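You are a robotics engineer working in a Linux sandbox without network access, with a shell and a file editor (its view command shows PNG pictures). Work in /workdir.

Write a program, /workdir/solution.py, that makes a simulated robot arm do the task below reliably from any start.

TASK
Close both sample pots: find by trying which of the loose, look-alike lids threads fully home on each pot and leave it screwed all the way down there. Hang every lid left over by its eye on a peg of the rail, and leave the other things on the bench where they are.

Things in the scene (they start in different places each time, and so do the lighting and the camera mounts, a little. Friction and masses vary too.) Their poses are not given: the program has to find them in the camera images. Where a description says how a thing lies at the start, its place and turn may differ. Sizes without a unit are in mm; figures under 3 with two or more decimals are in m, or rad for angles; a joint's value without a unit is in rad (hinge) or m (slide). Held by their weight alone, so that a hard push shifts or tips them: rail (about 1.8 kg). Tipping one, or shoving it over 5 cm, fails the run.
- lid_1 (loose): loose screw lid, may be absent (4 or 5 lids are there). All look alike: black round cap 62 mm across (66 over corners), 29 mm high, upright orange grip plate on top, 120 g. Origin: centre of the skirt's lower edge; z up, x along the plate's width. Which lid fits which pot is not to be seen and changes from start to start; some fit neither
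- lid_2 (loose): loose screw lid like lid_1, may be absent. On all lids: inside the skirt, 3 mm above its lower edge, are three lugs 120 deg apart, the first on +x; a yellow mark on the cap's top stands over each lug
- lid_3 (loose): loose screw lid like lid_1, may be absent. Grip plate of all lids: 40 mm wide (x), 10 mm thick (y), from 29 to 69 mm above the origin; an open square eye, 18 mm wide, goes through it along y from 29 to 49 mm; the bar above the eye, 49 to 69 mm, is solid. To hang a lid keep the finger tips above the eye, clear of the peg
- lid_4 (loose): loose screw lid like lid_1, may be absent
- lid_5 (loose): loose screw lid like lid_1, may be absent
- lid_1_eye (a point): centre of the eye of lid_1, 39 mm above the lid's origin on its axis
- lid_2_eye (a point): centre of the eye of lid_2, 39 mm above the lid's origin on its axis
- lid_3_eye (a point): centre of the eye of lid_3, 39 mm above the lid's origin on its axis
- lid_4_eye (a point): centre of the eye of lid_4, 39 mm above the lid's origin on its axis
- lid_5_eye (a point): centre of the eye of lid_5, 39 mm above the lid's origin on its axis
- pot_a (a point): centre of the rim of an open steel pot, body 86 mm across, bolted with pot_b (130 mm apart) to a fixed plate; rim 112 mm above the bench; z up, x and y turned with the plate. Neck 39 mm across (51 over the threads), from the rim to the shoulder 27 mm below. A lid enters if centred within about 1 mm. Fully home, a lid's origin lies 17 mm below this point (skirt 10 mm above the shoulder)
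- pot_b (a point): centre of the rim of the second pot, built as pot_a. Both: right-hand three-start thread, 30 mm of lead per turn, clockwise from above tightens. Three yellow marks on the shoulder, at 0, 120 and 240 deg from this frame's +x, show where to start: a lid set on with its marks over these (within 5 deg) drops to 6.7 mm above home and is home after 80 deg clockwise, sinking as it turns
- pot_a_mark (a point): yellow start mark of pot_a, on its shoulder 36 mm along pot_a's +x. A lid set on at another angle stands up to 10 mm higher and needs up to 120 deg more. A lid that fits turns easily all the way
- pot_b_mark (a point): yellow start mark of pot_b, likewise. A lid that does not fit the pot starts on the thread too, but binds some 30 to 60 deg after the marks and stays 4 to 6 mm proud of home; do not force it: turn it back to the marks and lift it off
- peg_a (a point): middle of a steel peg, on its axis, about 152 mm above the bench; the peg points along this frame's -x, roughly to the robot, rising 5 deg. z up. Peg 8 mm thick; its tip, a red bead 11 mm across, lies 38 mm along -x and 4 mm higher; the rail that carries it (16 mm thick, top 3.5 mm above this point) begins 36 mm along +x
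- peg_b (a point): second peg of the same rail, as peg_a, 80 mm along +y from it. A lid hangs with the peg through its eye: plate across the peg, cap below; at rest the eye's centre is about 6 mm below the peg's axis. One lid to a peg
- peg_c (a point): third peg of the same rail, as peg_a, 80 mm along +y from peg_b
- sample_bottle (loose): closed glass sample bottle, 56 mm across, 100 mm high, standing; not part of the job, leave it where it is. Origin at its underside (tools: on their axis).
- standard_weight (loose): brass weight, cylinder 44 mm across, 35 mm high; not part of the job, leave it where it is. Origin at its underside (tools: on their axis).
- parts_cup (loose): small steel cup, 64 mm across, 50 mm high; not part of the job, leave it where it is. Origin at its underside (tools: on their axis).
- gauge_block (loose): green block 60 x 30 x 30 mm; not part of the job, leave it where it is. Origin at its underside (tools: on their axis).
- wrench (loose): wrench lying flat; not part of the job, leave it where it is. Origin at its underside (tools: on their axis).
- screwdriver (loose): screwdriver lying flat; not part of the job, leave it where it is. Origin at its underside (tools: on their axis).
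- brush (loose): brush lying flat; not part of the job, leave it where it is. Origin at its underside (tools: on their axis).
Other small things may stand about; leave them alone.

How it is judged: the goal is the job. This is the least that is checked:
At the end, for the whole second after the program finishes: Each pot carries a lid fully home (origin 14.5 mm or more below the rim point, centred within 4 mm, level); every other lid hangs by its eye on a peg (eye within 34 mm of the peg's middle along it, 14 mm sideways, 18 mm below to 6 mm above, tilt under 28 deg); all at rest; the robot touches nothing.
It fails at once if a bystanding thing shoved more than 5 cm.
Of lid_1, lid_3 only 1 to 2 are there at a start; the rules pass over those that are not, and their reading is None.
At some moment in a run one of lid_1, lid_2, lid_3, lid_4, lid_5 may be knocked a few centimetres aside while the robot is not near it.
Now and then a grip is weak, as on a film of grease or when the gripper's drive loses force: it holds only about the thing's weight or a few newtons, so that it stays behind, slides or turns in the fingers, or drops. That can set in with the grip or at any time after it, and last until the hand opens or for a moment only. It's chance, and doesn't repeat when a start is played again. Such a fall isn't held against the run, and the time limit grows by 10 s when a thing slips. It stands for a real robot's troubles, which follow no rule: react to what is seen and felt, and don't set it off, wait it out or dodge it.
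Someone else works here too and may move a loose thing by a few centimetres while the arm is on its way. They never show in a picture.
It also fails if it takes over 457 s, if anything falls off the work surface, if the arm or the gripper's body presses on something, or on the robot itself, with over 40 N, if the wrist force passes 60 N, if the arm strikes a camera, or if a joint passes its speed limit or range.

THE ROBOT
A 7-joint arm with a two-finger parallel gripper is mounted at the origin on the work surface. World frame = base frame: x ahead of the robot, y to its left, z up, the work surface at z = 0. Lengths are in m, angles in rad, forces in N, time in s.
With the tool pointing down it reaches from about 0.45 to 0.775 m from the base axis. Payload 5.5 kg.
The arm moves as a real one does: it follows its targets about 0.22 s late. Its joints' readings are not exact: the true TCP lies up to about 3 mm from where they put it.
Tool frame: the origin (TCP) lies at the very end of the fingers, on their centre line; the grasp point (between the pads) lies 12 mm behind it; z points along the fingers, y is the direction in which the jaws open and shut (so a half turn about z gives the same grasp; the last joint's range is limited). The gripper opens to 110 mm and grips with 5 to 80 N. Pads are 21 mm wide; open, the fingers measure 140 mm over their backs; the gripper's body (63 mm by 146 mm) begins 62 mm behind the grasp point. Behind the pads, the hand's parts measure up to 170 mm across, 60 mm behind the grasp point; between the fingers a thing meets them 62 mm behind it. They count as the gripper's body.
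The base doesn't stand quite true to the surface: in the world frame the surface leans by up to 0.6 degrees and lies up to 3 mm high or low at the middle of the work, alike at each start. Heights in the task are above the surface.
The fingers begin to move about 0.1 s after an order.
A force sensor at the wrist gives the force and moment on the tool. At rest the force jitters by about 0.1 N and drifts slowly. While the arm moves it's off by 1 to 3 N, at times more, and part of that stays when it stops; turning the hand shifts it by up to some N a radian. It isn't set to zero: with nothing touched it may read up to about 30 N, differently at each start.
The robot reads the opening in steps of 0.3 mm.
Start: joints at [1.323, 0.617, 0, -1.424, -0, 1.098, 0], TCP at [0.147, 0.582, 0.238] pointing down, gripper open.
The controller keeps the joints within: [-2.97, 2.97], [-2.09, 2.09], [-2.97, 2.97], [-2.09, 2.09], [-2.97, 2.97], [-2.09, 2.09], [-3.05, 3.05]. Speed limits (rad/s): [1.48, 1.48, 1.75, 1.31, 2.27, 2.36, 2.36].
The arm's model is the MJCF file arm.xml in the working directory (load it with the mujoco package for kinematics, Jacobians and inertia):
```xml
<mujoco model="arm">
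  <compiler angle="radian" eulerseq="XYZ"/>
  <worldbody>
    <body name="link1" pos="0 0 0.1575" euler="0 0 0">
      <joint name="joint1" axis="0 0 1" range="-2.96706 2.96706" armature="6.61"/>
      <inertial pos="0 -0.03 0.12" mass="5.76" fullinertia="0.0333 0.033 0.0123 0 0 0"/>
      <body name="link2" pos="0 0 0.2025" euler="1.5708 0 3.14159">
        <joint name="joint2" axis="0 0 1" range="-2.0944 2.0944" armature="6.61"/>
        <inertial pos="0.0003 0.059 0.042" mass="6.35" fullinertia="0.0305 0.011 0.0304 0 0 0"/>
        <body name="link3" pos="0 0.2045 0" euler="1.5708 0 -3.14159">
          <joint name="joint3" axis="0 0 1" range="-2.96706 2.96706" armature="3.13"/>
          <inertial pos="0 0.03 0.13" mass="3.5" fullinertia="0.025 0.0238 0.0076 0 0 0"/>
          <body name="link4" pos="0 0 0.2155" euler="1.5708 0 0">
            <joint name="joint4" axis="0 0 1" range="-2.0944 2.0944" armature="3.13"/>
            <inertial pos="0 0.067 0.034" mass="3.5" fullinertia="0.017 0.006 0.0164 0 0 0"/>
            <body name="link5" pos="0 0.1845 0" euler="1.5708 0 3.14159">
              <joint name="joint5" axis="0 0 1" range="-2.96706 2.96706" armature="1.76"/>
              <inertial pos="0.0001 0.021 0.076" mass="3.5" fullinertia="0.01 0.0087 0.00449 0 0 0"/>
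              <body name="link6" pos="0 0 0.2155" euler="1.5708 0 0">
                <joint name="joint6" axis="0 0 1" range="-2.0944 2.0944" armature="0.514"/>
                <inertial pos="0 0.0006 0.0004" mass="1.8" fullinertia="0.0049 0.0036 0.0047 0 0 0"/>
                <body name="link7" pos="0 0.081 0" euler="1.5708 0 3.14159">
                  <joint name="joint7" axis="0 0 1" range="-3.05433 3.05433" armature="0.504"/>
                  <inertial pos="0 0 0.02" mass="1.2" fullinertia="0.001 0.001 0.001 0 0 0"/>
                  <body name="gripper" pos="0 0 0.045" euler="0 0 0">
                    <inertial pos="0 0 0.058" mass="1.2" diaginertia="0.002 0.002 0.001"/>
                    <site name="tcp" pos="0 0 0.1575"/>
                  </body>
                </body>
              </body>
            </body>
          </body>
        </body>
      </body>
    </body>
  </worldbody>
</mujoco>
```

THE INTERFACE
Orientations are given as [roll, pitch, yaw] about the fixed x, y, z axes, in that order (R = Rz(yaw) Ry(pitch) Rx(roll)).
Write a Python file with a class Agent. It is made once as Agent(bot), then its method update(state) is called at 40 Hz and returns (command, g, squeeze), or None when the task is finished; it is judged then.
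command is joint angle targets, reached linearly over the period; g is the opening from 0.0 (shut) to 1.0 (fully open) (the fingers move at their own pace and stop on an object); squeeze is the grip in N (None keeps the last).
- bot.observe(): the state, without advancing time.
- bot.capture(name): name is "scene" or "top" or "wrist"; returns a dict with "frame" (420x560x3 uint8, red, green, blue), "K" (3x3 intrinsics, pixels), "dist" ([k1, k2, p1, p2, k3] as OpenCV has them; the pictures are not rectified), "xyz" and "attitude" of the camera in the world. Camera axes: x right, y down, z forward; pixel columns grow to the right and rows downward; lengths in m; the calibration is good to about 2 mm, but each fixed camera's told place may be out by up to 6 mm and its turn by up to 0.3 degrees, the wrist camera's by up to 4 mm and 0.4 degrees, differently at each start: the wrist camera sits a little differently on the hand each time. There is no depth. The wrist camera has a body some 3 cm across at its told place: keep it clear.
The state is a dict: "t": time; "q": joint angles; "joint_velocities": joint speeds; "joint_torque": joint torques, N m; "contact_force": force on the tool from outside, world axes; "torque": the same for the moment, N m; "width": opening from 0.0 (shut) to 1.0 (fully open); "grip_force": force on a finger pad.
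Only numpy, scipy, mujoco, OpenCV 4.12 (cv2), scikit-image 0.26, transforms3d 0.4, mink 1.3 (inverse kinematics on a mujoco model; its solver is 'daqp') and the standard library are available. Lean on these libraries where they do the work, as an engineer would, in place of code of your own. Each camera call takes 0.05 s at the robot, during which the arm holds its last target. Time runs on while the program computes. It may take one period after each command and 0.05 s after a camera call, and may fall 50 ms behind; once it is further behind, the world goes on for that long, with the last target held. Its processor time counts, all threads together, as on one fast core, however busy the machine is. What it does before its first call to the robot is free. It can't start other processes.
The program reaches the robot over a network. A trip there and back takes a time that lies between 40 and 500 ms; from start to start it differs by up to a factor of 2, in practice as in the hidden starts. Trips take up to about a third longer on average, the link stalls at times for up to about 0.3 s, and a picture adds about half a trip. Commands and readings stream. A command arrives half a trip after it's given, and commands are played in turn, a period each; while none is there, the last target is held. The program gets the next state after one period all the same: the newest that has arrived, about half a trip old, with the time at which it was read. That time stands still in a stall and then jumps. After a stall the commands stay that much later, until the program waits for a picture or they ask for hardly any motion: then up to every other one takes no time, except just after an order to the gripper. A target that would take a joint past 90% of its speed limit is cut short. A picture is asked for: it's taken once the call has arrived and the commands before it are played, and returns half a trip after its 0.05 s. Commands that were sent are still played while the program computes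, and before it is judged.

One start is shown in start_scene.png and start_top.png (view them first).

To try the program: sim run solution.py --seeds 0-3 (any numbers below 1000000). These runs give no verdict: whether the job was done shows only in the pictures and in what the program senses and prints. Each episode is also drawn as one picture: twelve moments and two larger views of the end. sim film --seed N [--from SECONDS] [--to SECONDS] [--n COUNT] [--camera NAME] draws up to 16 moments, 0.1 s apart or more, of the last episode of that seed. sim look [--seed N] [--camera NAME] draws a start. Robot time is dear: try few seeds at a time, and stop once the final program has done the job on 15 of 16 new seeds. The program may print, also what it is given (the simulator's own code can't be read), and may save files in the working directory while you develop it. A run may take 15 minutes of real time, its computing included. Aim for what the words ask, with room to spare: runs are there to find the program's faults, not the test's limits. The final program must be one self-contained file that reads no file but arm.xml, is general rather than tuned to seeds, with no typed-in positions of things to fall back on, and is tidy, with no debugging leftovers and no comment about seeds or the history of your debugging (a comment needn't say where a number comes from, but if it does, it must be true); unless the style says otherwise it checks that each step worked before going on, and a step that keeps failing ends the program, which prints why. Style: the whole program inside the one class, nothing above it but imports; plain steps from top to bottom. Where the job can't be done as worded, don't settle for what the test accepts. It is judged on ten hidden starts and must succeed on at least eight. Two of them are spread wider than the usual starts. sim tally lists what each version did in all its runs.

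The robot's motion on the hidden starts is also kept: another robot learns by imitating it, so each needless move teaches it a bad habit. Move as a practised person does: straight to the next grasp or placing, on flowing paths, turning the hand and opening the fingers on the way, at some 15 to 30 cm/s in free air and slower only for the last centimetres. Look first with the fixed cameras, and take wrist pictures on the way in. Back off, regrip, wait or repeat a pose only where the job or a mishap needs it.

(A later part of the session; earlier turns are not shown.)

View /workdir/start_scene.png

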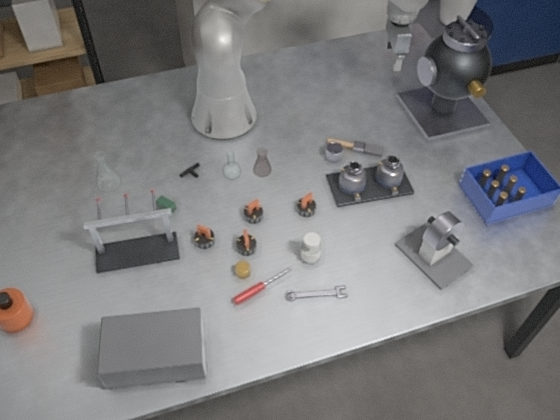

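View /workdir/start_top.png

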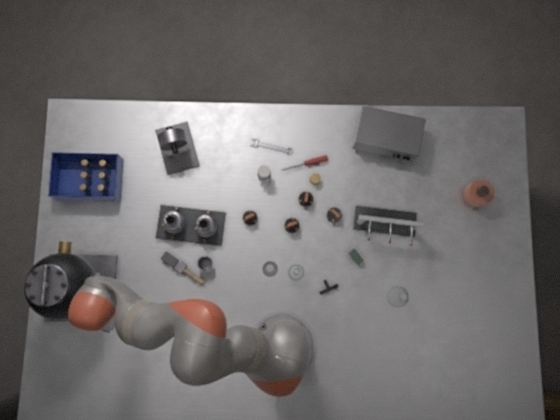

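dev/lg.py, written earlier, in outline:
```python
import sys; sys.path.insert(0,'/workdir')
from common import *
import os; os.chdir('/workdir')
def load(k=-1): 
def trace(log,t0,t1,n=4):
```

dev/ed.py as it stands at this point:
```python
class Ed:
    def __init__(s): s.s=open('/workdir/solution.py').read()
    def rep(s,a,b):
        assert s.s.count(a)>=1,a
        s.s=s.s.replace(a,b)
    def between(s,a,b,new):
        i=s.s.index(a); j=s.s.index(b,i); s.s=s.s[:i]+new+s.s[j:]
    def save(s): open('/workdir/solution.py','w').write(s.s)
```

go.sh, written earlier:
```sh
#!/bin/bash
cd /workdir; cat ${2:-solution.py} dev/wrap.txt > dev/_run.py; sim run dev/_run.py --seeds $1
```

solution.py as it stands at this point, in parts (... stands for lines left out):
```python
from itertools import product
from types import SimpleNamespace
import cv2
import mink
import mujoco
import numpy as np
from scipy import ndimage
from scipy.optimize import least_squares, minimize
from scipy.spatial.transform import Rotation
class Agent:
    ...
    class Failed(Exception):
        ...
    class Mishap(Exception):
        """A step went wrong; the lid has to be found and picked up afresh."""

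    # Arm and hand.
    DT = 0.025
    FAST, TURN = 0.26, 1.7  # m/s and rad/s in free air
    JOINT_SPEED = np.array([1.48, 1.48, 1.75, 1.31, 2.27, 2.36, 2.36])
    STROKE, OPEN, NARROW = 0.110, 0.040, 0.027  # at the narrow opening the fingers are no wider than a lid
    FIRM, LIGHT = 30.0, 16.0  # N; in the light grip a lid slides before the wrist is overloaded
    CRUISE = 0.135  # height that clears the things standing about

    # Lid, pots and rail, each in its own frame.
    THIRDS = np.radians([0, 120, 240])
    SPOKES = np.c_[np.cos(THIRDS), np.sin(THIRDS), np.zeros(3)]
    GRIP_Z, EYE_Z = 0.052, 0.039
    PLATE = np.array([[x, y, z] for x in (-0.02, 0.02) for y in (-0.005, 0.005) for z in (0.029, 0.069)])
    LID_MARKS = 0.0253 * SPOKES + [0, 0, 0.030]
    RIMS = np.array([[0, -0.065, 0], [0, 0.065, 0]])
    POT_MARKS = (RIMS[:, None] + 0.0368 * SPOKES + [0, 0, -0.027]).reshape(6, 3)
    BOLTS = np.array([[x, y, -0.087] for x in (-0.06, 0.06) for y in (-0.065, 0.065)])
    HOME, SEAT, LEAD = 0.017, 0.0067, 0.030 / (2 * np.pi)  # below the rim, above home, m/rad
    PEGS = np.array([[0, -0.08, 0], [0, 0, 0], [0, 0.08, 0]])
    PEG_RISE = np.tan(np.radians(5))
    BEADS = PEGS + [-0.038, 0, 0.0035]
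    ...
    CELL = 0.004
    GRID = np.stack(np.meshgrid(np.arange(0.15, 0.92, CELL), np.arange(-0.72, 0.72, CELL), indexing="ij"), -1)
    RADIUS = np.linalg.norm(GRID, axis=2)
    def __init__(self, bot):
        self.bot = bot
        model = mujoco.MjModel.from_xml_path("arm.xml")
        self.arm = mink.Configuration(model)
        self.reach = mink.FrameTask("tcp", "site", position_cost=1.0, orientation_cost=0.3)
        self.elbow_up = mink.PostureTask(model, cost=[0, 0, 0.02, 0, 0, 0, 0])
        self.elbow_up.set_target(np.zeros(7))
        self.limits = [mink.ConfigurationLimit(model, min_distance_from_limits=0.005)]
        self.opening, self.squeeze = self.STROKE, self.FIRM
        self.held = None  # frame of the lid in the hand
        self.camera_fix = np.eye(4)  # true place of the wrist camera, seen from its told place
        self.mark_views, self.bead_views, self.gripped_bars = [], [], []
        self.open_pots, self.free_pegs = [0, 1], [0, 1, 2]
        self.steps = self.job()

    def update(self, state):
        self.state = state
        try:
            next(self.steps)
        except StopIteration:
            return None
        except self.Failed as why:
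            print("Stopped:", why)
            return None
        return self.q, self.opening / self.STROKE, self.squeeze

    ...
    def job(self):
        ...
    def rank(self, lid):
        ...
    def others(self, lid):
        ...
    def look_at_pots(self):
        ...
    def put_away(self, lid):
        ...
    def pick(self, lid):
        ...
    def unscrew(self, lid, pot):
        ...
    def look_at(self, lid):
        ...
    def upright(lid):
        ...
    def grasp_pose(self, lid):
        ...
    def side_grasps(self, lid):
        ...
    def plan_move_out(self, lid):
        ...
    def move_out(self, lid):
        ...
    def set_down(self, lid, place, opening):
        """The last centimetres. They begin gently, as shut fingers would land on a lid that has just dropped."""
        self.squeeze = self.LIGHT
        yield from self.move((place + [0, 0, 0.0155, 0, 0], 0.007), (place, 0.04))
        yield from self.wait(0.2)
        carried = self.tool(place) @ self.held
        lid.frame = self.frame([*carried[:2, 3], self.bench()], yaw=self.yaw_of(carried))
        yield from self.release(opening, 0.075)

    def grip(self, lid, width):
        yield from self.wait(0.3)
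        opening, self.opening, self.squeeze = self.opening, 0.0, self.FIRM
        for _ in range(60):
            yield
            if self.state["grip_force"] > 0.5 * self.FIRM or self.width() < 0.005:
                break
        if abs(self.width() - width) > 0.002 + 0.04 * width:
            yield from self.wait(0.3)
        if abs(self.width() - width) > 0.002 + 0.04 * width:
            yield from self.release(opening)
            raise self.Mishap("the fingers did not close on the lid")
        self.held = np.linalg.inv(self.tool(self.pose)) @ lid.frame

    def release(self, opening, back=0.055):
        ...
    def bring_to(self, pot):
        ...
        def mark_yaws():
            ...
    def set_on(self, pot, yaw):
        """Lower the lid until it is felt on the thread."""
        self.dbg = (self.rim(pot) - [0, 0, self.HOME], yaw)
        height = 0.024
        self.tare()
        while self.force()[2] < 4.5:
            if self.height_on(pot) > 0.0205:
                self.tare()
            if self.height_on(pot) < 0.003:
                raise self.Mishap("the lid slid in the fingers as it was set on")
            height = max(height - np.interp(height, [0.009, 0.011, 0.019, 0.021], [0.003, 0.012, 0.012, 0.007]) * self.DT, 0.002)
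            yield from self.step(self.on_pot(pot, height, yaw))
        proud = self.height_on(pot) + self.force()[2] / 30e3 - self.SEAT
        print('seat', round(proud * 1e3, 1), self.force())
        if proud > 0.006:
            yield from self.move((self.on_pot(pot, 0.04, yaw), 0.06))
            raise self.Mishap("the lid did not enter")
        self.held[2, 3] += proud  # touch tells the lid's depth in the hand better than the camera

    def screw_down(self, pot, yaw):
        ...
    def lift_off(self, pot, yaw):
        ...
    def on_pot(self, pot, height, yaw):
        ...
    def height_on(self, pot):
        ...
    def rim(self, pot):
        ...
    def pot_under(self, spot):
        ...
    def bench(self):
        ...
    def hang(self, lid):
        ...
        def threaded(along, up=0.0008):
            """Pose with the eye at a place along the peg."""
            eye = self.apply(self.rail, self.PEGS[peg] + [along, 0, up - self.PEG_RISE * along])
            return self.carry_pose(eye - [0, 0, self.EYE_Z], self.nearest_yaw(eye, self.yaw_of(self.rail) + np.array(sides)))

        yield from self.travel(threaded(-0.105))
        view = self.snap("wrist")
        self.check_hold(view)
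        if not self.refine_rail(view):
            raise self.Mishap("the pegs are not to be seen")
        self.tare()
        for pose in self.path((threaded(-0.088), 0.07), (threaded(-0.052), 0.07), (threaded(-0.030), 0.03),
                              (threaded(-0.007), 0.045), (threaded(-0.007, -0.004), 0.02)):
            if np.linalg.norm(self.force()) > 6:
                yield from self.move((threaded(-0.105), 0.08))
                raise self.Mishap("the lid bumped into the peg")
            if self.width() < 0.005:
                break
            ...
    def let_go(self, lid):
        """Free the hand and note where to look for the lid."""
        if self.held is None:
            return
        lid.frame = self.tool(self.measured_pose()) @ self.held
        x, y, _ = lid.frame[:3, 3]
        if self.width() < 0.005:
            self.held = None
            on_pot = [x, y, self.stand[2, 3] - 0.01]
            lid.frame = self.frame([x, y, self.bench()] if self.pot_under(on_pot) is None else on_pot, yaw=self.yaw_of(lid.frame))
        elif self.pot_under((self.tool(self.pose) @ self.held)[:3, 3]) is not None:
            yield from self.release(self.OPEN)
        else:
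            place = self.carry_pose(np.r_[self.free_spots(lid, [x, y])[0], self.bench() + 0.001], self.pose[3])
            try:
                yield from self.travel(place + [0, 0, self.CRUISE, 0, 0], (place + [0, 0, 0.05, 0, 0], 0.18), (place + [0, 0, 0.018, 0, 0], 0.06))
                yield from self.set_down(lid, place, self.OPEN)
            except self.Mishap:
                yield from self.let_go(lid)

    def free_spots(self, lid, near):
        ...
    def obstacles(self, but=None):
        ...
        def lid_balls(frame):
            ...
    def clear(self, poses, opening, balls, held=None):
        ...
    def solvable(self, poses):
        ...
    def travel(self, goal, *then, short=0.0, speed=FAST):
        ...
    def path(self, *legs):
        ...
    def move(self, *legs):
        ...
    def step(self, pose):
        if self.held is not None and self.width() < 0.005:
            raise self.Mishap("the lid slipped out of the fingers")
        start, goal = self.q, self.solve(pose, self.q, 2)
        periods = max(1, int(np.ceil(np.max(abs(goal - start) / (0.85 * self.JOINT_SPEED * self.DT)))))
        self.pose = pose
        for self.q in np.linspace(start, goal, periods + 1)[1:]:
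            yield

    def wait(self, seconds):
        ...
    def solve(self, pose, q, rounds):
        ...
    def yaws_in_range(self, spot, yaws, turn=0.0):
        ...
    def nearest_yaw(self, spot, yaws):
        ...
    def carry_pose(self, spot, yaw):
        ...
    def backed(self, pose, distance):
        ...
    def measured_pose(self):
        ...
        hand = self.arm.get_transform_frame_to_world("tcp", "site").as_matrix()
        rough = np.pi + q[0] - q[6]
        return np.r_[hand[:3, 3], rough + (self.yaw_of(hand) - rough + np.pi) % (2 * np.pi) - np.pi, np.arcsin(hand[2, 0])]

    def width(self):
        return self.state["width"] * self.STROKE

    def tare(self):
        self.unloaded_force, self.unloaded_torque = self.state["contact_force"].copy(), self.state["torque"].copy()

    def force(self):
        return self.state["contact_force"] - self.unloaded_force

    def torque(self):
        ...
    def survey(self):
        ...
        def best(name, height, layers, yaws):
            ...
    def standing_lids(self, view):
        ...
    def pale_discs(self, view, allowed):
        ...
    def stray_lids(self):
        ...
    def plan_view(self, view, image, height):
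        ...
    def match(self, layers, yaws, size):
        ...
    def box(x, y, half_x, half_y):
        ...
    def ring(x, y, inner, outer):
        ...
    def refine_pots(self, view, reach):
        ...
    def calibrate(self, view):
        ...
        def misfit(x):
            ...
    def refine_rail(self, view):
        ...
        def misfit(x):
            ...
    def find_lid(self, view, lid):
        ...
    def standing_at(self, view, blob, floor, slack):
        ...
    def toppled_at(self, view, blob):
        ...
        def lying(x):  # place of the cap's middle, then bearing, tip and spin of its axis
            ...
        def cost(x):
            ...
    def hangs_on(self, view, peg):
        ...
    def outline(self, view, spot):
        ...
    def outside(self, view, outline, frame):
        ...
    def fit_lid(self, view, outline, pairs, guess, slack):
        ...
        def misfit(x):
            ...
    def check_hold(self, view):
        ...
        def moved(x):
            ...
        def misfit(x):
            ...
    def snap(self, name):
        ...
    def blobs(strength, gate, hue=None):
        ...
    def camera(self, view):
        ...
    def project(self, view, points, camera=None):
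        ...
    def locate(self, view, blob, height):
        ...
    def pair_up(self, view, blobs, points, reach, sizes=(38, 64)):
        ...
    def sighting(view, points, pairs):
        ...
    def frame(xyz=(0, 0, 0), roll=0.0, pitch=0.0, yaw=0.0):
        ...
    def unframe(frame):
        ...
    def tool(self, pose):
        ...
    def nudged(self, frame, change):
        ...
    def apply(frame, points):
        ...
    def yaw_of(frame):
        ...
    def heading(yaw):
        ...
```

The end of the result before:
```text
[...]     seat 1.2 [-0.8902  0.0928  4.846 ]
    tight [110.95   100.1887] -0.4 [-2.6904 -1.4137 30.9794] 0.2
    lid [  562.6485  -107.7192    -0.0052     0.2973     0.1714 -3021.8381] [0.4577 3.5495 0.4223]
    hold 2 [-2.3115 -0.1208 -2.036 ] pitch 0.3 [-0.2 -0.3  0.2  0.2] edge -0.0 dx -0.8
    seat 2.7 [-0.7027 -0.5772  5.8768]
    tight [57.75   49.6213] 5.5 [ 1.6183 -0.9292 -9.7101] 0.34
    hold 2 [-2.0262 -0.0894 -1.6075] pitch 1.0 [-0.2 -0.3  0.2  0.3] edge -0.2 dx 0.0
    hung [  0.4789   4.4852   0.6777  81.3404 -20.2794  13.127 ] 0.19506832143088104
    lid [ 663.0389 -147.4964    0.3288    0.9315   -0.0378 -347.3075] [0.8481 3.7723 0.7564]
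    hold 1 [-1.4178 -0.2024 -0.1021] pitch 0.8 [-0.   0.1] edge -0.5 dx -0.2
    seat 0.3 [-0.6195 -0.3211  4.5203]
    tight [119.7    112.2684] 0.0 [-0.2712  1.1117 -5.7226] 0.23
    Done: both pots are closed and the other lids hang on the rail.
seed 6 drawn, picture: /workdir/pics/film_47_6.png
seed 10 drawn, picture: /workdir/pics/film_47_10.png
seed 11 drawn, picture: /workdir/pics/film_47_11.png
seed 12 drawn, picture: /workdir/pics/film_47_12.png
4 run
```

```bash
cd /workdir && cat >> dev/lg.py <<'E'
def raw(l,t0,t1,n=4):
    f0=None
    for x in [x for x in l if t0<x['st']['t']<t1][::n]:
        st=x['st']; P,R=fk(st['q']); f0=st['contact_force'] if f0 is None else f0
        print('%.2f'%st['t'],(x['pose'][:3]*1e3).round(),x['pose'][3:].round(2),(P*1e3).round(),(st['contact_force']-f0).round(1),'w',round(st['width']*110,1),'g',round(x['g']*1e3),round(st['grip_force']),x['w'][4:])
E
python -c "
import sys; sys.path.insert(0,'dev')
from lg import *
l,p=load('44ef'); raw(l,22,27)
l,p=load('f5c4'); trace(l,12.8,16.3,8);print()
l,p=load('ce33'); trace(l,11.8,15.3,8);print(); trace(l,59,62.3,8)
"; sim film --seed 6 --from 23.3 --to 26.5 --n 12 --camera wrist
```

```text
22.01 [619. -40. 146.] [1.57 0.  ] [618. -37. 146.] [0. 0. 0.] w 40.0 g 62 0 pick/move_out/move/step
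22.11 [619. -48. 146.] [1.57 0.  ] [619. -39. 146.] [-0.7  0.4  0.1] w 40.0 g 62 0 pick/move_out/move/step
22.18 [620. -62. 144.] [1.57 0.  ] [619. -39. 146.] [-0.4  0.4  0.4] w 40.0 g 62 0 pick/move_out/move/step
22.29 [621. -72. 136.] [1.57 0.  ] [619. -39. 146.] [-0.6  0.4  0.4] w 40.6 g 62 0 pick/move_out/move/step
22.41 [621. -74. 121.] [ 1.57 -0.  ] [619. -40. 146.] [-0.6  0.9  0. ] w 59.4 g 62 0 pick/move_out/move/step
22.50 [621. -74. 107.] [ 1.57 -0.  ] [619. -43. 146.] [-0.5  1.5  0. ] w 61.7 g 62 0 pick/move_out/move/step
22.61 [621. -74.  95.] [ 1.57 -0.02] [620. -52. 145.] [-0.1  0.3  0.6] w 62.0 g 62 0 pick/move_out/move/step
22.70 [621. -76.  86.] [ 1.57 -0.05] [620. -61. 142.] [-0.9  0.2  1.1] w 62.0 g 62 0 pick/move_out/move/step
22.78 [621. -77.  79.] [ 1.57 -0.08] [621. -67. 136.] [ 0.  -0.7  2. ] w 62.0 g 62 0 pick/move_out/move/step
22.89 [621. -79.  71.] [ 1.57 -0.11] [621. -71. 124.] [0.  0.1 0.6] w 62.0 g 62 0 pick/move_out/move/step
23.01 [621. -80.  63.] [ 1.57 -0.14] [621. -73. 109.] [-0.1  0.4 -0. ] w 62.0 g 62 0 pick/move_out/move/step
23.11 [621. -81.  57.] [ 1.57 -0.16] [621. -75.  98.] [-0.9 -0.3 -0.3] w 62.0 g 62 0 pick/move_out/move/step
23.20 [621. -81.  54.] [ 1.57 -0.17] [621. -76.  89.] [-0.3 -0.5  0.2] w 62.0 g 62 0 pick/move_out/move/step
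23.31 [621. -81.  54.] [ 1.57 -0.17] [621. -77.  80.] [-0.5  0.4 -0.2] w 62.0 g 62 0 pick/move_out/grip/wait
23.41 [621. -81.  54.] [ 1.57 -0.17] [621. -79.  72.] [-0.7  0.2 -0.1] w 62.0 g 62 0 pick/move_out/grip/wait
23.51 [621. -81.  54.] [ 1.57 -0.17] [621. -80.  64.] [-0.3  0.1 -0.5] w 62.0 g 62 0 pick/move_out/grip/wait
23.61 [621. -81.  54.] [ 1.57 -0.17] [621. -81.  59.] [-0.1 -0.2  0. ] w 62.0 g 0 0 pick/move_out/grip
23.71 [621. -81.  54.] [ 1.57 -0.17] [621. -81.  56.] [-0.5  0.  -0.2] w 62.0 g 0 0 pick/move_out/grip
23.81 [621. -81.  54.] [ 1.57 -0.17] [621. -81.  55.] [-0.5  0.4  0. ] w 62.0 g 0 0 pick/move_out/grip
23.90 [621. -81.  54.] [ 1.57 -0.17] [621. -81.  54.] [-0.2 -0.  -0.3] w 62.0 g 0 0 pick/move_out/grip
24.01 [621. -81.  54.] [ 1.57 -0.17] [621. -81.  54.] [ 0.   0.1 -0.2] w 57.2 g 0 0 pick/move_out/grip
24.09 [621. -81.  54.] [ 1.57 -0.17] [621. -81.  54.] [-0.4 -0.1  0.8] w 39.4 g 0 30 pick/move_out/move/step
24.20 [621. -81.  56.] [ 1.57 -0.17] [621. -81.  54.] [-0.6  0.2  1.3] w 39.4 g 0 30 pick/move_out/move/step
24.31 [621. -80.  62.] [ 1.57 -0.14] [621. -81.  54.] [-0.7  0.2  1.5] w 39.4 g 0 30 pick/move_out/move/step
24.41 [621. -78.  71.] [ 1.57 -0.11] [621. -81.  54.] [-0.8  0.1  1.6] w 39.4 g 0 30 pick/move_out/move/step
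24.51 [621. -77.  81.] [ 1.57 -0.07] [621. -81.  54.] [-0.5 -0.1  0.6] w 39.4 g 0 30 pick/move_out/move/step
24.61 [621. -74.  91.] [ 1.57 -0.03] [621. -81.  54.] [ 0.1  0.4 -2. ] w 39.4 g 0 30 pick/move_out/move/step
24.68 [617. -68.  97.] [ 1.57 -0.01] [621. -81.  56.] [-0.3  0.6 -2.5] w 39.4 g 0 30 pick/move_out/move/step
24.80 [610. -57.  98.] [ 1.57 -0.  ] [621. -80.  62.] [-1.  -0.2 -2.1] w 39.4 g 0 30 pick/move_out/move/step
24.91 [604. -49.  92.] [1.57 0.  ] [621. -79.  70.] [ 0.6  0.4 -1.6] w 39.4 g 0 30 pick/move_out/move/step
25.01 [603. -47.  84.] [1.57 0.  ] [621. -77.  79.] [-0.6 -0.5 -1.6] w 39.4 g 0 30 pick/move_out/move/step
25.10 [603. -47.  78.] [1.57 0.  ] [620. -74.  87.] [ 1.  -0.2 -0.8] w 39.4 g 0 30 pick/move_out/move/step
25.20 [603. -47.  77.] [1.57 0.  ] [617. -68.  93.] [ 0.7 -0.2 -0. ] w 39.4 g 0 30 pick/move_out/move/step
25.31 [603. -47.  76.] [1.57 0.  ] [611. -59.  95.] [-0.2  0.4  0.7] w 39.4 g 0 30 pick/move_out/set_down/move/step
25.39 [603. -47.  76.] [1.57 0.  ] [607. -53.  92.] [-0.5  0.5 -0.5] w 39.4 g 0 30 pick/move_out/set_down/move/step
25.51 [603. -47.  76.] [1.57 0.  ] [604. -49.  85.] [-0.   0.4 -2.2] w 39.7 g 0 16 pick/move_out/set_down/move/step
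25.61 [603. -47.  75.] [1.57 0.  ] [603. -47.  80.] [-0.5  0.1 -2.4] w 39.7 g 0 16 pick/move_out/set_down/move/step
25.70 [603. -47.  74.] [1.57 0.  ] [603. -47.  78.] [-0.5  0.3 -1.5] w 39.7 g 0 16 pick/move_out/set_down/move/step
25.81 [603. -47.  71.] [1.57 0.  ] [603. -47.  77.] [ 0.   0.2 -1.4] w 39.7 g 0 16 pick/move_out/set_down/move/step
25.91 [603. -47.  67.] [1.57 0.  ] [603. -47.  76.] [-0.1 -0.1 -1.3] w 38.9 g 0 16 pick/move_out/set_down/move/step
25.98 [603. -47.  63.] [1.57 0.  ] [603. -47.  76.] [-0.3 -0.2  0.4] w 12.4 g 0 0 pick/move_out/set_down/move/step
26.10 [603. -47.  61.] [1.57 0.  ] [603. -47.  75.] [-0.5 -0.1  0.3] w 0.8 g 40 0 pick/look_at/travel/move/step
26.20 [603. -47.  64.] [1.57 0.  ] [603. -47.  74.] [-0.1  0.2  0.3] w 0.6 g 40 0 pick/look_at/travel/move/step
26.31 [603. -47.  77.] [1.57 0.  ] [603. -47.  71.] [-0.6 -0.  -0.2] w 0.6 g 40 0 pick/look_at/travel/move/step
 12.80 cmd  -0.0  -0.0  16.9 a -0.0 | meas  -0.0  -0.0  21.9 a -0.0 | F   0.0   0.0   0.0 M  0.000  0.000  0.000 w 9.9 g 16 put_away/set_on/step
 12.96 cmd  -0.0  -0.0  14.5 a -0.0 | meas  -0.0  -0.0  20.7 a -0.0 | F  -0.1  -0.1   0.3 M  0.004  0.005  0.003 w 9.9 g 16 put_away/set_on/step
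 13.20 cmd  -0.0  -0.0  12.1 a -0.0 | meas  -0.0  -0.0  18.4 a  0.0 | F  -0.6   0.0   0.2 M  0.000 -0.002  0.007 w 9.9 g 16 put_away/set_on/step
 13.40 cmd  -0.0  -0.0   9.9 a -0.0 | meas  -0.0  -0.0  16.7 a  0.0 | F  -0.4   0.1  -0.3 M -0.010 -0.013  0.003 w 9.9 g 16 put_away/set_on/step
 13.60 cmd  -0.0  -0.0   8.9 a -0.0 | meas  -0.0  -0.0  14.7 a -0.0 | F  -0.2  -0.2   0.1 M -0.004  0.003 -0.004 w 9.9 g 16 put_away/set_on/step
 13.78 cmd  -0.0  -0.0   8.3 a -0.0 | meas   0.0  -0.0  12.6 a  0.0 | F  -0.7  -0.5   0.4 M -0.046  0.034  0.004 w 9.9 g 16 put_away/set_on/step
 13.97 cmd  -0.0  -0.0   7.7 a -0.0 | meas  -0.0  -0.0  10.4 a  0.0 | F  -0.1  -0.2   0.0 M -0.010 -0.023  0.006 w 9.9 g 16 put_away/set_on/step
 14.20 cmd  -0.0  -0.0   7.1 a -0.0 | meas  -0.0  -0.0   9.0 a  0.0 | F  -0.1  -0.0  -0.2 M -0.020 -0.040 -0.002 w 9.9 g 16 put_away/set_on/step
 14.39 cmd  -0.0  -0.0   6.5 a -0.0 | meas  -0.0  -0.0   8.1 a  0.0 | F  -0.4   0.2   1.0 M -0.008 -0.062 -0.006 w 9.9 g 16 put_away/set_on/step
 14.59 cmd  -0.0  -0.0   5.9 a -0.0 | meas   0.1   0.0   7.5 a  0.0 | F   0.6  -0.1   1.7 M -0.003 -0.240 -0.017 w 9.9 g 16 put_away/set_on/step
 14.79 cmd  -0.0  -0.0   5.3 a -0.0 | meas   0.2   0.0   7.0 a  0.0 | F   0.1   0.2   2.7 M -0.014 -0.235 -0.028 w 9.9 g 16 put_away/set_on/step
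 14.98 cmd  -0.0  -0.0   4.7 a -0.0 | meas   0.2   0.0   6.4 a  0.0 | F   0.2   0.2   2.7 M  0.018 -0.235 -0.025 w 9.9 g 16 put_away/set_on/step
 15.18 cmd  -0.0  -0.0   4.1 a -0.0 | meas   0.2   0.1   5.8 a  0.0 | F   0.3   0.3   2.9 M  0.050 -0.225 -0.019 w 9.9 g 16 put_away/set_on/step
 15.40 cmd  -0.0  -0.0   3.5 a -0.0 | meas   0.2   0.1   5.2 a  0.0 | F   0.3   0.3   2.8 M  0.072 -0.236 -0.018 w 9.9 g 16 put_away/set_on/step
 15.57 cmd  -0.0  -0.0   2.9 a -0.0 | meas   0.2   0.1   4.7 a  0.0 | F   0.4   0.1   2.9 M  0.071 -0.239 -0.009 w 9.9 g 16 put_away/set_on/step
 15.80 cmd  -0.0  -0.0   2.3 a -0.0 | meas   0.2   0.1   4.0 a  0.0 | F   0.6   0.2   2.7 M  0.081 -0.254 -0.006 w 9.9 g 16 put_away/set_on/step
 15.98 cmd   0.0   0.0   2.0 a -0.0 | meas   0.2   0.1   3.5 a  0.0 | F   0.3  -0.1   3.0 M  0.092 -0.256  0.004 w 9.9 g 16 put_away/set_on/step
 16.18  | F   0.2  -0.1   2.8 M  0.097 -0.262 -0.006 w 9.9 g 16 let_go/release/wait

 11.81 cmd  -0.0  -0.0  14.2 a -0.0 | meas  -0.0  -0.0  19.8 a -0.0 | F   0.0   0.0   0.0 M  0.000  0.000  0.000 w 9.9 g 13 put_away/set_on/step
 12.03 cmd  -0.0  -0.0  11.8 a -0.0 | meas  -0.0  -0.0  17.5 a -0.0 | F   0.1   0.4   0.2 M  0.042 -0.022  0.004 w 9.9 g 13 put_away/set_on/step
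 12.19 cmd  -0.0  -0.0   9.8 a -0.0 | meas  -0.0   0.0  15.5 a -0.0 | F  -0.1   0.1  -0.4 M  0.043 -0.002  0.007 w 9.9 g 13 put_away/set_on/step
 12.42 cmd  -0.0  -0.0   8.9 a -0.0 | meas  -0.0   0.0  12.8 a -0.0 | F  -0.0   0.1  -0.2 M  0.056 -0.004  0.006 w 9.9 g 13 put_away/set_on/step
 12.62 cmd  -0.0  -0.0   8.3 a -0.0 | meas  -0.0  -0.0  10.6 a -0.0 | F  -0.4  -0.1  -0.5 M  0.030  0.014  0.003 w 9.9 g 13 put_away/set_on/step
 12.82 cmd  -0.0  -0.0   7.7 a -0.0 | meas  -0.0  -0.0   9.3 a -0.0 | F  -0.1   0.1  -0.6 M  0.027  0.013  0.001 w 9.9 g 13 put_away/set_on/step
 13.02 cmd  -0.0  -0.0   7.1 a -0.0 | meas  -0.0  -0.0   8.5 a -0.0 | F  -0.3   0.3  -0.4 M  0.027  0.013 -0.002 w 9.9 g 13 put_away/set_on/step
 13.22 cmd  -0.0  -0.0   6.5 a -0.0 | meas   0.0  -0.0   7.9 a  0.0 | F  -0.1   0.2   0.3 M -0.009 -0.044 -0.007 w 9.9 g 13 put_away/set_on/step
 13.38 cmd  -0.0  -0.0   5.9 a -0.0 | meas   0.0  -0.0   7.5 a  0.0 | F  -0.2  -0.3   1.1 M -0.058 -0.025 -0.004 w 9.9 g 13 put_away/set_on/step
 13.61 cmd  -0.0  -0.0   5.3 a -0.0 | meas   0.0  -0.0   6.9 a  0.0 | F  -0.7  -0.2   1.6 M -0.052 -0.003 -0.012 w 9.9 g 13 put_away/set_on/step
 13.81 cmd  -0.0  -0.0   4.7 a -0.0 | meas   0.0   0.0   6.4 a  0.0 | F  -0.7  -0.1   1.5 M -0.036  0.002 -0.010 w 9.9 g 13 put_away/set_on/step
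 14.01 cmd  -0.0  -0.0   4.1 a -0.0 | meas   0.0   0.0   5.8 a  0.0 | F  -0.4   0.0   1.6 M -0.024  0.007 -0.012 w 9.9 g 13 put_away/set_on/step
 14.21 cmd  -0.0  -0.0   3.5 a -0.0 | meas   0.0   0.0   5.2 a  0.0 | F  -0.5  -0.0   1.8 M -0.013  0.006 -0.004 w 9.9 g 13 put_away/set_on/step
 14.40 cmd  -0.0  -0.0   2.9 a -0.0 | meas   0.0   0.0   4.6 a  0.0 | F  -0.6  -0.1   1.9 M -0.016  0.003 -0.005 w 9.9 g 13 put_away/set_on/step
 14.62 cmd  -0.0  -0.0   2.3 a -0.0 | meas   0.0   0.0   4.0 a  0.0 | F  -0.4  -0.1   1.9 M -0.015  0.006  0.000 w 9.9 g 13 put_away/set_on/step
 14.82 cmd   0.0   0.0   2.0 a -0.0 | meas   0.0   0.0   3.4 a  0.0 | F  -0.3   0.0   2.2 M -0.010  0.002 -0.003 w 9.9 g 13 put_away/set_on/step
 15.02  | F  -0.4  -0.0   2.2 M -0.010  0.001 -0.005 w 9.9 g 13 let_go/release/wait
 15.22  | F  -0.5   0.1   2.1 M -0.013 -0.007 -0.008 w 9.9 g 13 let_go/release/move/step

 59.01 cmd  -0.0  -0.0  16.3 a -0.0 | meas  -0.0  -0.0  21.1 a  0.0 | F   0.0   0.0   0.0 M  0.000  0.000  0.000 w 9.9 g 16 put_away/set_on/step
 59.21 cmd  -0.0  -0.0  13.9 a -0.0 | meas  -0.0  -0.0  19.4 a -0.0 | F   0.1  -0.1   0.2 M  0.000 -0.005  0.011 w 9.9 g 16 put_away/set_on/step
 59.41 cmd  -0.0  -0.0  11.5 a -0.0 | meas  -0.0  -0.0  17.2 a  0.0 | F  -0.1   0.4   0.1 M  0.001 -0.003  0.001 w 9.9 g 16 put_away/set_on/step
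 59.60 cmd  -0.0  -0.0   9.6 a -0.0 | meas  -0.0  -0.0  14.9 a -0.0 | F  -0.0   0.5  -0.0 M  0.002 -0.005  0.013 w 9.9 g 16 put_away/set_on/step
 59.81 cmd  -0.0  -0.0   8.8 a -0.0 | meas  -0.0  -0.0  12.4 a  0.0 | F   0.2   0.1   0.3 M  0.003 -0.000  0.010 w 9.9 g 16 put_away/set_on/step
 60.00 cmd  -0.0  -0.0   8.2 a -0.0 | meas  -0.0  -0.0  10.4 a  0.0 | F   0.1   0.1   0.3 M -0.008 -0.037  0.015 w 9.9 g 16 put_away/set_on/step
 60.21 cmd  -0.0  -0.0   7.6 a -0.0 | meas  -0.0  -0.0   9.2 a  0.0 | F   0.1   0.3   0.1 M -0.005 -0.039  0.009 w 9.9 g 16 put_away/set_on/step
 60.41 cmd  -0.0  -0.0   7.0 a -0.0 | meas  -0.0  -0.0   8.5 a  0.0 | F   0.1   0.3  -0.0 M -0.004 -0.047  0.010 w 9.9 g 16 put_away/set_on/step
 60.59 cmd  -0.0  -0.0   6.4 a -0.0 | meas  -0.0  -0.0   7.9 a  0.0 | F   0.3   0.5   0.0 M -0.010 -0.046  0.002 w 9.9 g 16 put_away/set_on/step
 60.81 cmd  -0.0  -0.0   5.8 a -0.0 | meas  -0.0  -0.0   7.2 a  0.0 | F   0.2   0.2   0.2 M -0.008 -0.041  0.013 w 9.9 g 16 put_away/set_on/step
 61.01 cmd  -0.0  -0.0   5.2 a -0.0 | meas  -0.0  -0.0   6.6 a  0.0 | F   0.6   0.2   0.0 M -0.016 -0.052  0.015 w 9.9 g 16 put_away/set_on/step
 61.21 cmd  -0.0  -0.0   4.6 a -0.0 | meas  -0.0  -0.0   6.0 a  0.0 | F   0.2   0.1   1.6 M -0.009 -0.029  0.007 w 9.9 g 16 put_away/set_on/step
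 61.40 cmd  -0.0  -0.0   4.0 a -0.0 | meas   0.0   0.0   5.5 a  0.0 | F  -0.1   0.1   2.7 M -0.024  0.035  0.003 w 9.9 g 16 put_away/set_on/step
 61.61 cmd  -0.0  -0.0   3.4 a -0.0 | meas   0.0   0.0   4.9 a  0.0 | F  -0.2   0.4   2.7 M -0.014  0.033  0.007 w 9.9 g 16 put_away/set_on/step
 61.79 cmd  -0.0  -0.0   2.8 a -0.0 | meas   0.0   0.0   4.4 a  0.0 | F  -0.4   0.3   2.8 M -0.028  0.025  0.003 w 9.9 g 16 put_away/set_on/step
 62.01 cmd  -0.0  -0.0   2.2 a -0.0 | meas   0.0   0.0   3.7 a  0.0 | F  -0.3   0.1   3.0 M -0.017  0.027  0.002 w 9.9 g 16 put_away/set_on/step
 62.20 cmd   0.0   0.0   2.0 a -0.0 | meas   0.0   0.0   3.1 a  0.0 | F  -0.5   0.3   3.1 M -0.017  0.026  0.008 w 9.9 g 16 put_away/set_on/step
picture: /workdir/pics/part_3_6.png
```

```bash
cd /workdir/dev && cat > e4.py <<'E'
from ed import Ed
import re
e=Ed()
e.s=re.sub(r" *self\.squeeze = self\.(LIGHT|FIRM)\n","",e.s)
e.rep("    FIRM, LIGHT = 30.0, 16.0  # N; in the light grip a lid slides before the wrist is overloaded","    SQUEEZE = 16.0  # N; in so light a grip a lid slides before the wrist is overloaded")
e.rep("        self.opening, self.squeeze = self.STROKE, self.FIRM\n","        self.opening = self.STROKE\n")
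e.rep("self.held = None  # frame of the lid in the hand","self.held, self.held_width = None, 0.0  # frame of the lid in the hand, and its width in the jaws")
e.rep("self.opening / self.STROKE, self.squeeze","self.opening / self.STROKE, self.SQUEEZE")
e.rep("opening, self.opening, self.squeeze = self.opening, 0.0, self.FIRM","opening, self.opening = self.opening, 0.0")
e.rep("0.5 * self.FIRM","0.7 * self.SQUEEZE")
e.rep("        self.held = np.linalg.inv(self.tool(self.pose)) @ lid.frame\n","        self.held, self.held_width = np.linalg.inv(self.tool(self.pose)) @ lid.frame, width\n")
e.rep("if self.held is not None and self.width() < 0.005:","if self.held is not None and self.dropped():")
e.rep("            if self.width() < 0.005:\n                break\n            yield from self.step(pose)","            if self.dropped():\n                break\n            yield from self.step(pose)")
e.rep("        if self.width() < 0.005:\n            self.held = None","        if self.dropped():\n            self.held = None")
e.rep("    def tare(self):","    def dropped(self):\n        return self.width() < 0.75 * self.held_width\n\n    def tare(self):")
e.rep("(place + [0, 0, 0.0155, 0, 0], 0.007), (place, 0.04)","(place + [0, 0, 0.011, 0, 0], 0.0055), (place, 0.04)")
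e.rep("[0.009, 0.011, 0.019, 0.021], [0.003, 0.012, 0.012, 0.007]","[0.009, 0.011, 0.019, 0.0205], [0.003, 0.012, 0.012, 0.005]")
e.rep('''"""Lower the lid until it is felt on the thread."""''','''"""Lower the lid until it is felt on the thread, beginning gently for the same reason as in set_down."""''')
e.save()
E
python e4.py; sed -i 's/f=s.squeeze/f=0/' wrap.txt; cd ..; grep -n "squeeze\|FIRM\|LIGHT" solution.py;  dev/go.sh 6,13,14,15 | grep -v -E '^    (pots|rail|   stand|bottomed)'
```

```text
seed 6: ran (90.09 s, 0.92 s of it while the program computed)
  peaks (forces smoothed over 0.04 s; joint_speed as a share of its limit): {'wrist_N': 24.66, 'joint_speed': 0.71}; upsets: ['lid_1 knocked at 55.0 s']
  printed:
    /workdir/data/run_1799222487.17_7c9c.pks
    lid [  465.3       -6.5377     0.8761     2.0507     0.2784 -1700.5833] [2.5751 5.5809 0.0878]
    hold 1 [-0.9261 -1.6887 -0.0868] pitch 0.3 [-0.  0.] edge -0.3 dx -0.6
    seat 0.9 [-1.9057 -0.4797 11.8468]
    tight [121.45   112.9605] 0.0 [ 3.3019  0.9927 -6.325 ] 0.24
    lid [  621.3532   -80.0615     2.0425     1.0988     1.6152 -3141.34  ] [2.6282 4.0571 1.2542]
    lid [  600.893    -40.7431     1.368     -1.2704     0.1455 -3140.4042] [-1.8319 -4.6237  0.6847]
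    hold 2 [-2.3397 -0.418  -0.7644] pitch -0.1 [-0.2 -0.2  0.2  0.2] edge 0.2 dx -0.9
    seat 1.5 [-0.8975  0.0293  5.4617]
    tight [50.4    43.3252] 5.8 [ 1.1855  0.1339 -4.2541] 0.13
    hold 2 [-4.0165 -0.2515 -0.6095] pitch 0.1 [-0.2 -0.3  0.2  0.2] edge 0.1 dx 0.0
    hung [  0.1009   6.2453   0.3811 113.5986 -11.5341  -4.4739] 0.41462763993425256
    lid [  520.539   -142.846      1.1285     0.0207    -0.0431 -2106.1473] [1.8141 1.2727 0.3403]
    hold 2 [-2.3082 -0.1076 -0.4213] pitch -0.2 [-0.1 -0.3  0.1  0.2] edge 0.3 dx -0.8
    seat 1.6 [ 0.217  -0.2772  5.0616]
    tight [50.4    43.5144] 5.8 [ 1.2149 -0.0356 -4.8201] 0.1
    hold 2 [-2.3443 -0.0694 -0.0474] pitch -0.2 [-0.2 -0.3  0.2  0.2] edge 0.1 dx 0.1
    hung [ 0.1577  4.9975  0.275  92.3646 -8.4858  2.9631] 0.15795381928570862
    lid [ 393.5912 -226.0345    0.1589   -0.5162   -0.0483  962.6874] [ 2.8663  2.0842 -0.6293]
    hold 1 [-2.5851 -0.185   0.0843] pitch -0.2 [-0. -0.] edge 0.2 dx 1.1
    seat 1.9 [-0.7111  0.2831  4.9337]
    tight [116.9   109.705] 0.1 [ 0.3638  0.4182 -3.0031] 0.15
    Done: both pots are closed and the other lids hang on the rail.
seed 13: ran (66.58 s, 0.93 s of it while the program computed)
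  peaks (forces smoothed over 0.04 s; joint_speed as a share of its limit): {'wrist_N': 27.83, 'joint_speed': 0.72}; upsets: ['lid_2 was moved 32 mm at 6.8 s', 'lid_2 knocked at 53.4 s']
  printed:
    /workdir/data/run_1799222487.41_d6fa.pks
    lid [ 410.849   132.5468    0.0793   -0.8008   -0.1502 1451.1859] [3.79   6.0699 0.2497]
    hold 2 [-1.3304  1.8277 -0.3578] pitch 0.0 [-0.1 -0.1  0.1  0.1] edge 0.0 dx 0.2
    seat 2.0 [-0.5799 -0.283   5.7709]
    tight [123.55   114.7179] 0.1 [ 0.7189 -0.381  -5.1042] 0.33
    lid [ 581.523   -25.4964    0.1898   -1.7669    0.2691 1210.1752] [-13.536  -19.9734   0.3602]
    lid [ 581.4889  -25.4038    0.0521   -0.6397    0.0045 1211.916 ] [-0.034   0.0926 -0.1377]
    hold 2 [-1.3039  0.1797 -1.1409] pitch -0.2 [-0.2 -0.4  0.2  0.2] edge 0.2 dx 0.2
    seat 1.6 [-0.8321 -0.1942  4.5333]
    tight [120.05   112.0393] 0.1 [ 1.6683 -0.1949 -3.7937] 0.2
    lid [ 461.6362  -30.1903    0.4563   -0.5348    0.1114 2129.837 ] [2.5772 3.3327 0.6266]
    44 s: the lid slipped out of the fingers
    lid [ 461.427   -30.4758    0.6655   -0.3239    0.1756 2125.3732] [-0.1677 -0.3088  0.9818]
    hold 2 [-1.3905  0.1262 -0.3272] pitch 0.7 [-0.1 -0.2  0.1  0.2] edge -0.4 dx 0.2
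    hung [-0.3397  3.9529  0.1731 77.1004 -1.9697 -5.2525] 0.17096055817523848
    lid [ 395.0167 -168.1343    0.0558   -0.9471    0.5795 1259.0862] [-0.0423  1.3888  0.2261]
    hold 1 [-2.0295 -0.195  -0.0256] pitch 0.3 [-0.  0.] edge -0.2 dx 0.5
    hung [  0.0993   4.7603   0.4102  89.0667 -15.663   -2.5919] 0.23722202285154026
    Done: both pots are closed and the other lids hang on the rail.
seed 14: ran (126.14 s, 1.02 s of it while the program computed)
  peaks (forces smoothed over 0.04 s; joint_speed as a share of its limit): {'wrist_N': 30.27, 'joint_speed': 0.72}; upsets: ['lid_4 knocked at 65.4 s']
  printed:
    /workdir/data/run_1799222487.34_e246.pks
    lid [451.8832  58.7245  -0.0315   0.0155   0.4122 196.7281] [0.9608 3.04   0.3436]
    hold 1 [-2.8033 -1.1331  0.0947] pitch -0.3 [-0. -0.] edge 0.3 dx 1.3
    seat 4.9 [-2.2147 -0.7056 11.0088]
    tight [56.35   48.7832] 4.9 [ 1.6679  2.7265 -6.2633] 0.26
    hold 1 [-1.6536 -0.3565  4.7904] pitch 0.4 [-0.  0.] edge -0.6 dx -2.2
    seat -0.0 [-0.5822 -0.5956  4.9019]
    tight [52.15   44.7296] 5.8 [ 2.3587 -0.4733 -4.7037] 0.15
    hold 1 [-3.6561 -0.4257  5.0794] pitch -0.2 [-0. -0.] edge 0.5 dx 0.4
    hung [  1.0917   8.0492   0.6012 146.0081 -19.8694 -17.0207] 0.5516068723045464
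    lid [ 652.0393  -46.8796    0.0775    0.3712    0.9517 2246.9931] [ 5.1169 -2.564   0.4527]
    hold 1 [-1.7182 -0.4709 -0.0926] pitch 0.7 [-0.   0.1] edge -0.5 dx 0.1
    seat 0.1 [ 0.3771 -0.2618  4.5882]
    tight [51.8    44.4838] 5.5 [ 1.2281  0.9253 -5.6751] 0.21
    hold 1 [-1.6414 -0.1887 -0.0876] pitch 1.1 [0. 0.] edge -0.3 dx -0.1
    seat 0.8 [-0.067   0.1127  4.9624]
    tight [119.35   111.2197] 0.0 [-0.1278 -0.4696 -6.9049] 0.22
    lid [ 555.5221  -92.2823   -0.1956   -0.6846    0.3207 2642.0062] [4.5997 0.0333 0.1796]
    hold 2 [-1.8031  0.0511 -0.3833] pitch -0.2 [-0.1 -0.5  0.1  0.3] edge 0.3 dx -0.3
    77 s: the lid slid in the fingers as it was set on
    lid [  600.0876   216.8983   101.6558     7.3328     3.9307 -2040.3909] [ 0.152  -1.2673  3.8081]
    hold 1 [-1.6133 -0.2584 -0.0604] pitch 0.2 [-0.  0.] edge -0.3 dx 0.0
    seat 1.2 [-0.7881 -0.8824  5.4963]
    tight [120.05   112.3861] -0.0 [-0.6097 -0.5275 -3.4175] 0.22
    lid [ 406.0688 -132.5539   -0.7398   -2.4026   -0.1155  898.6767] [-0.8536  3.7617 -0.3646]
    hold 2 [-1.3763  0.0693 -0.1868] pitch -0.3 [-0.1 -0.5  0.1  0.3] edge 0.3 dx 0.1
    hung [ 0.1233  2.1127  0.0995 41.7356  2.2278 -6.3317] 0.14762740252842832
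    lid [ 539.7008 -186.7127   -0.3358    0.2141   -0.01   2258.3888] [ 4.7784 -2.3971  0.0394]
    lid [ 535.0322 -164.4263   -0.3855   -1.0599   -0.0331 2258.3176] [ 0.1098 -0.1108  0.4811]
    hold 2 [-1.6088  0.1319 -0.4943] pitch -0.0 [-0.1 -0.2  0.1  0.2] edge 0.1 dx -0.1
    hung [  0.7715   3.2434   0.0757  68.6888 -16.3388  -7.3473] 0.19437216916534794
    Done: both pots are closed and the other lids hang on the rail.
seed 15: ran (5.21 s, 0.81 s of it while the program computed)
  peaks (forces smoothed over 0.04 s; joint_speed as a share of its limit): {'wrist_N': 2.06, 'joint_speed': 0.3}
  printed:
    /workdir/data/run_1799222487.16_a623.pks
    Stopped: the marks on the pots are not to be seen
seed 6 drawn, picture: /workdir/pics/film_51_6.png
seed 13 drawn, picture: /workdir/pics/film_51_13.png
seed 14 drawn, picture: /workdir/pics/film_51_14.png
seed 15 drawn, picture: /workdir/pics/film_51_15.png
4 run
```

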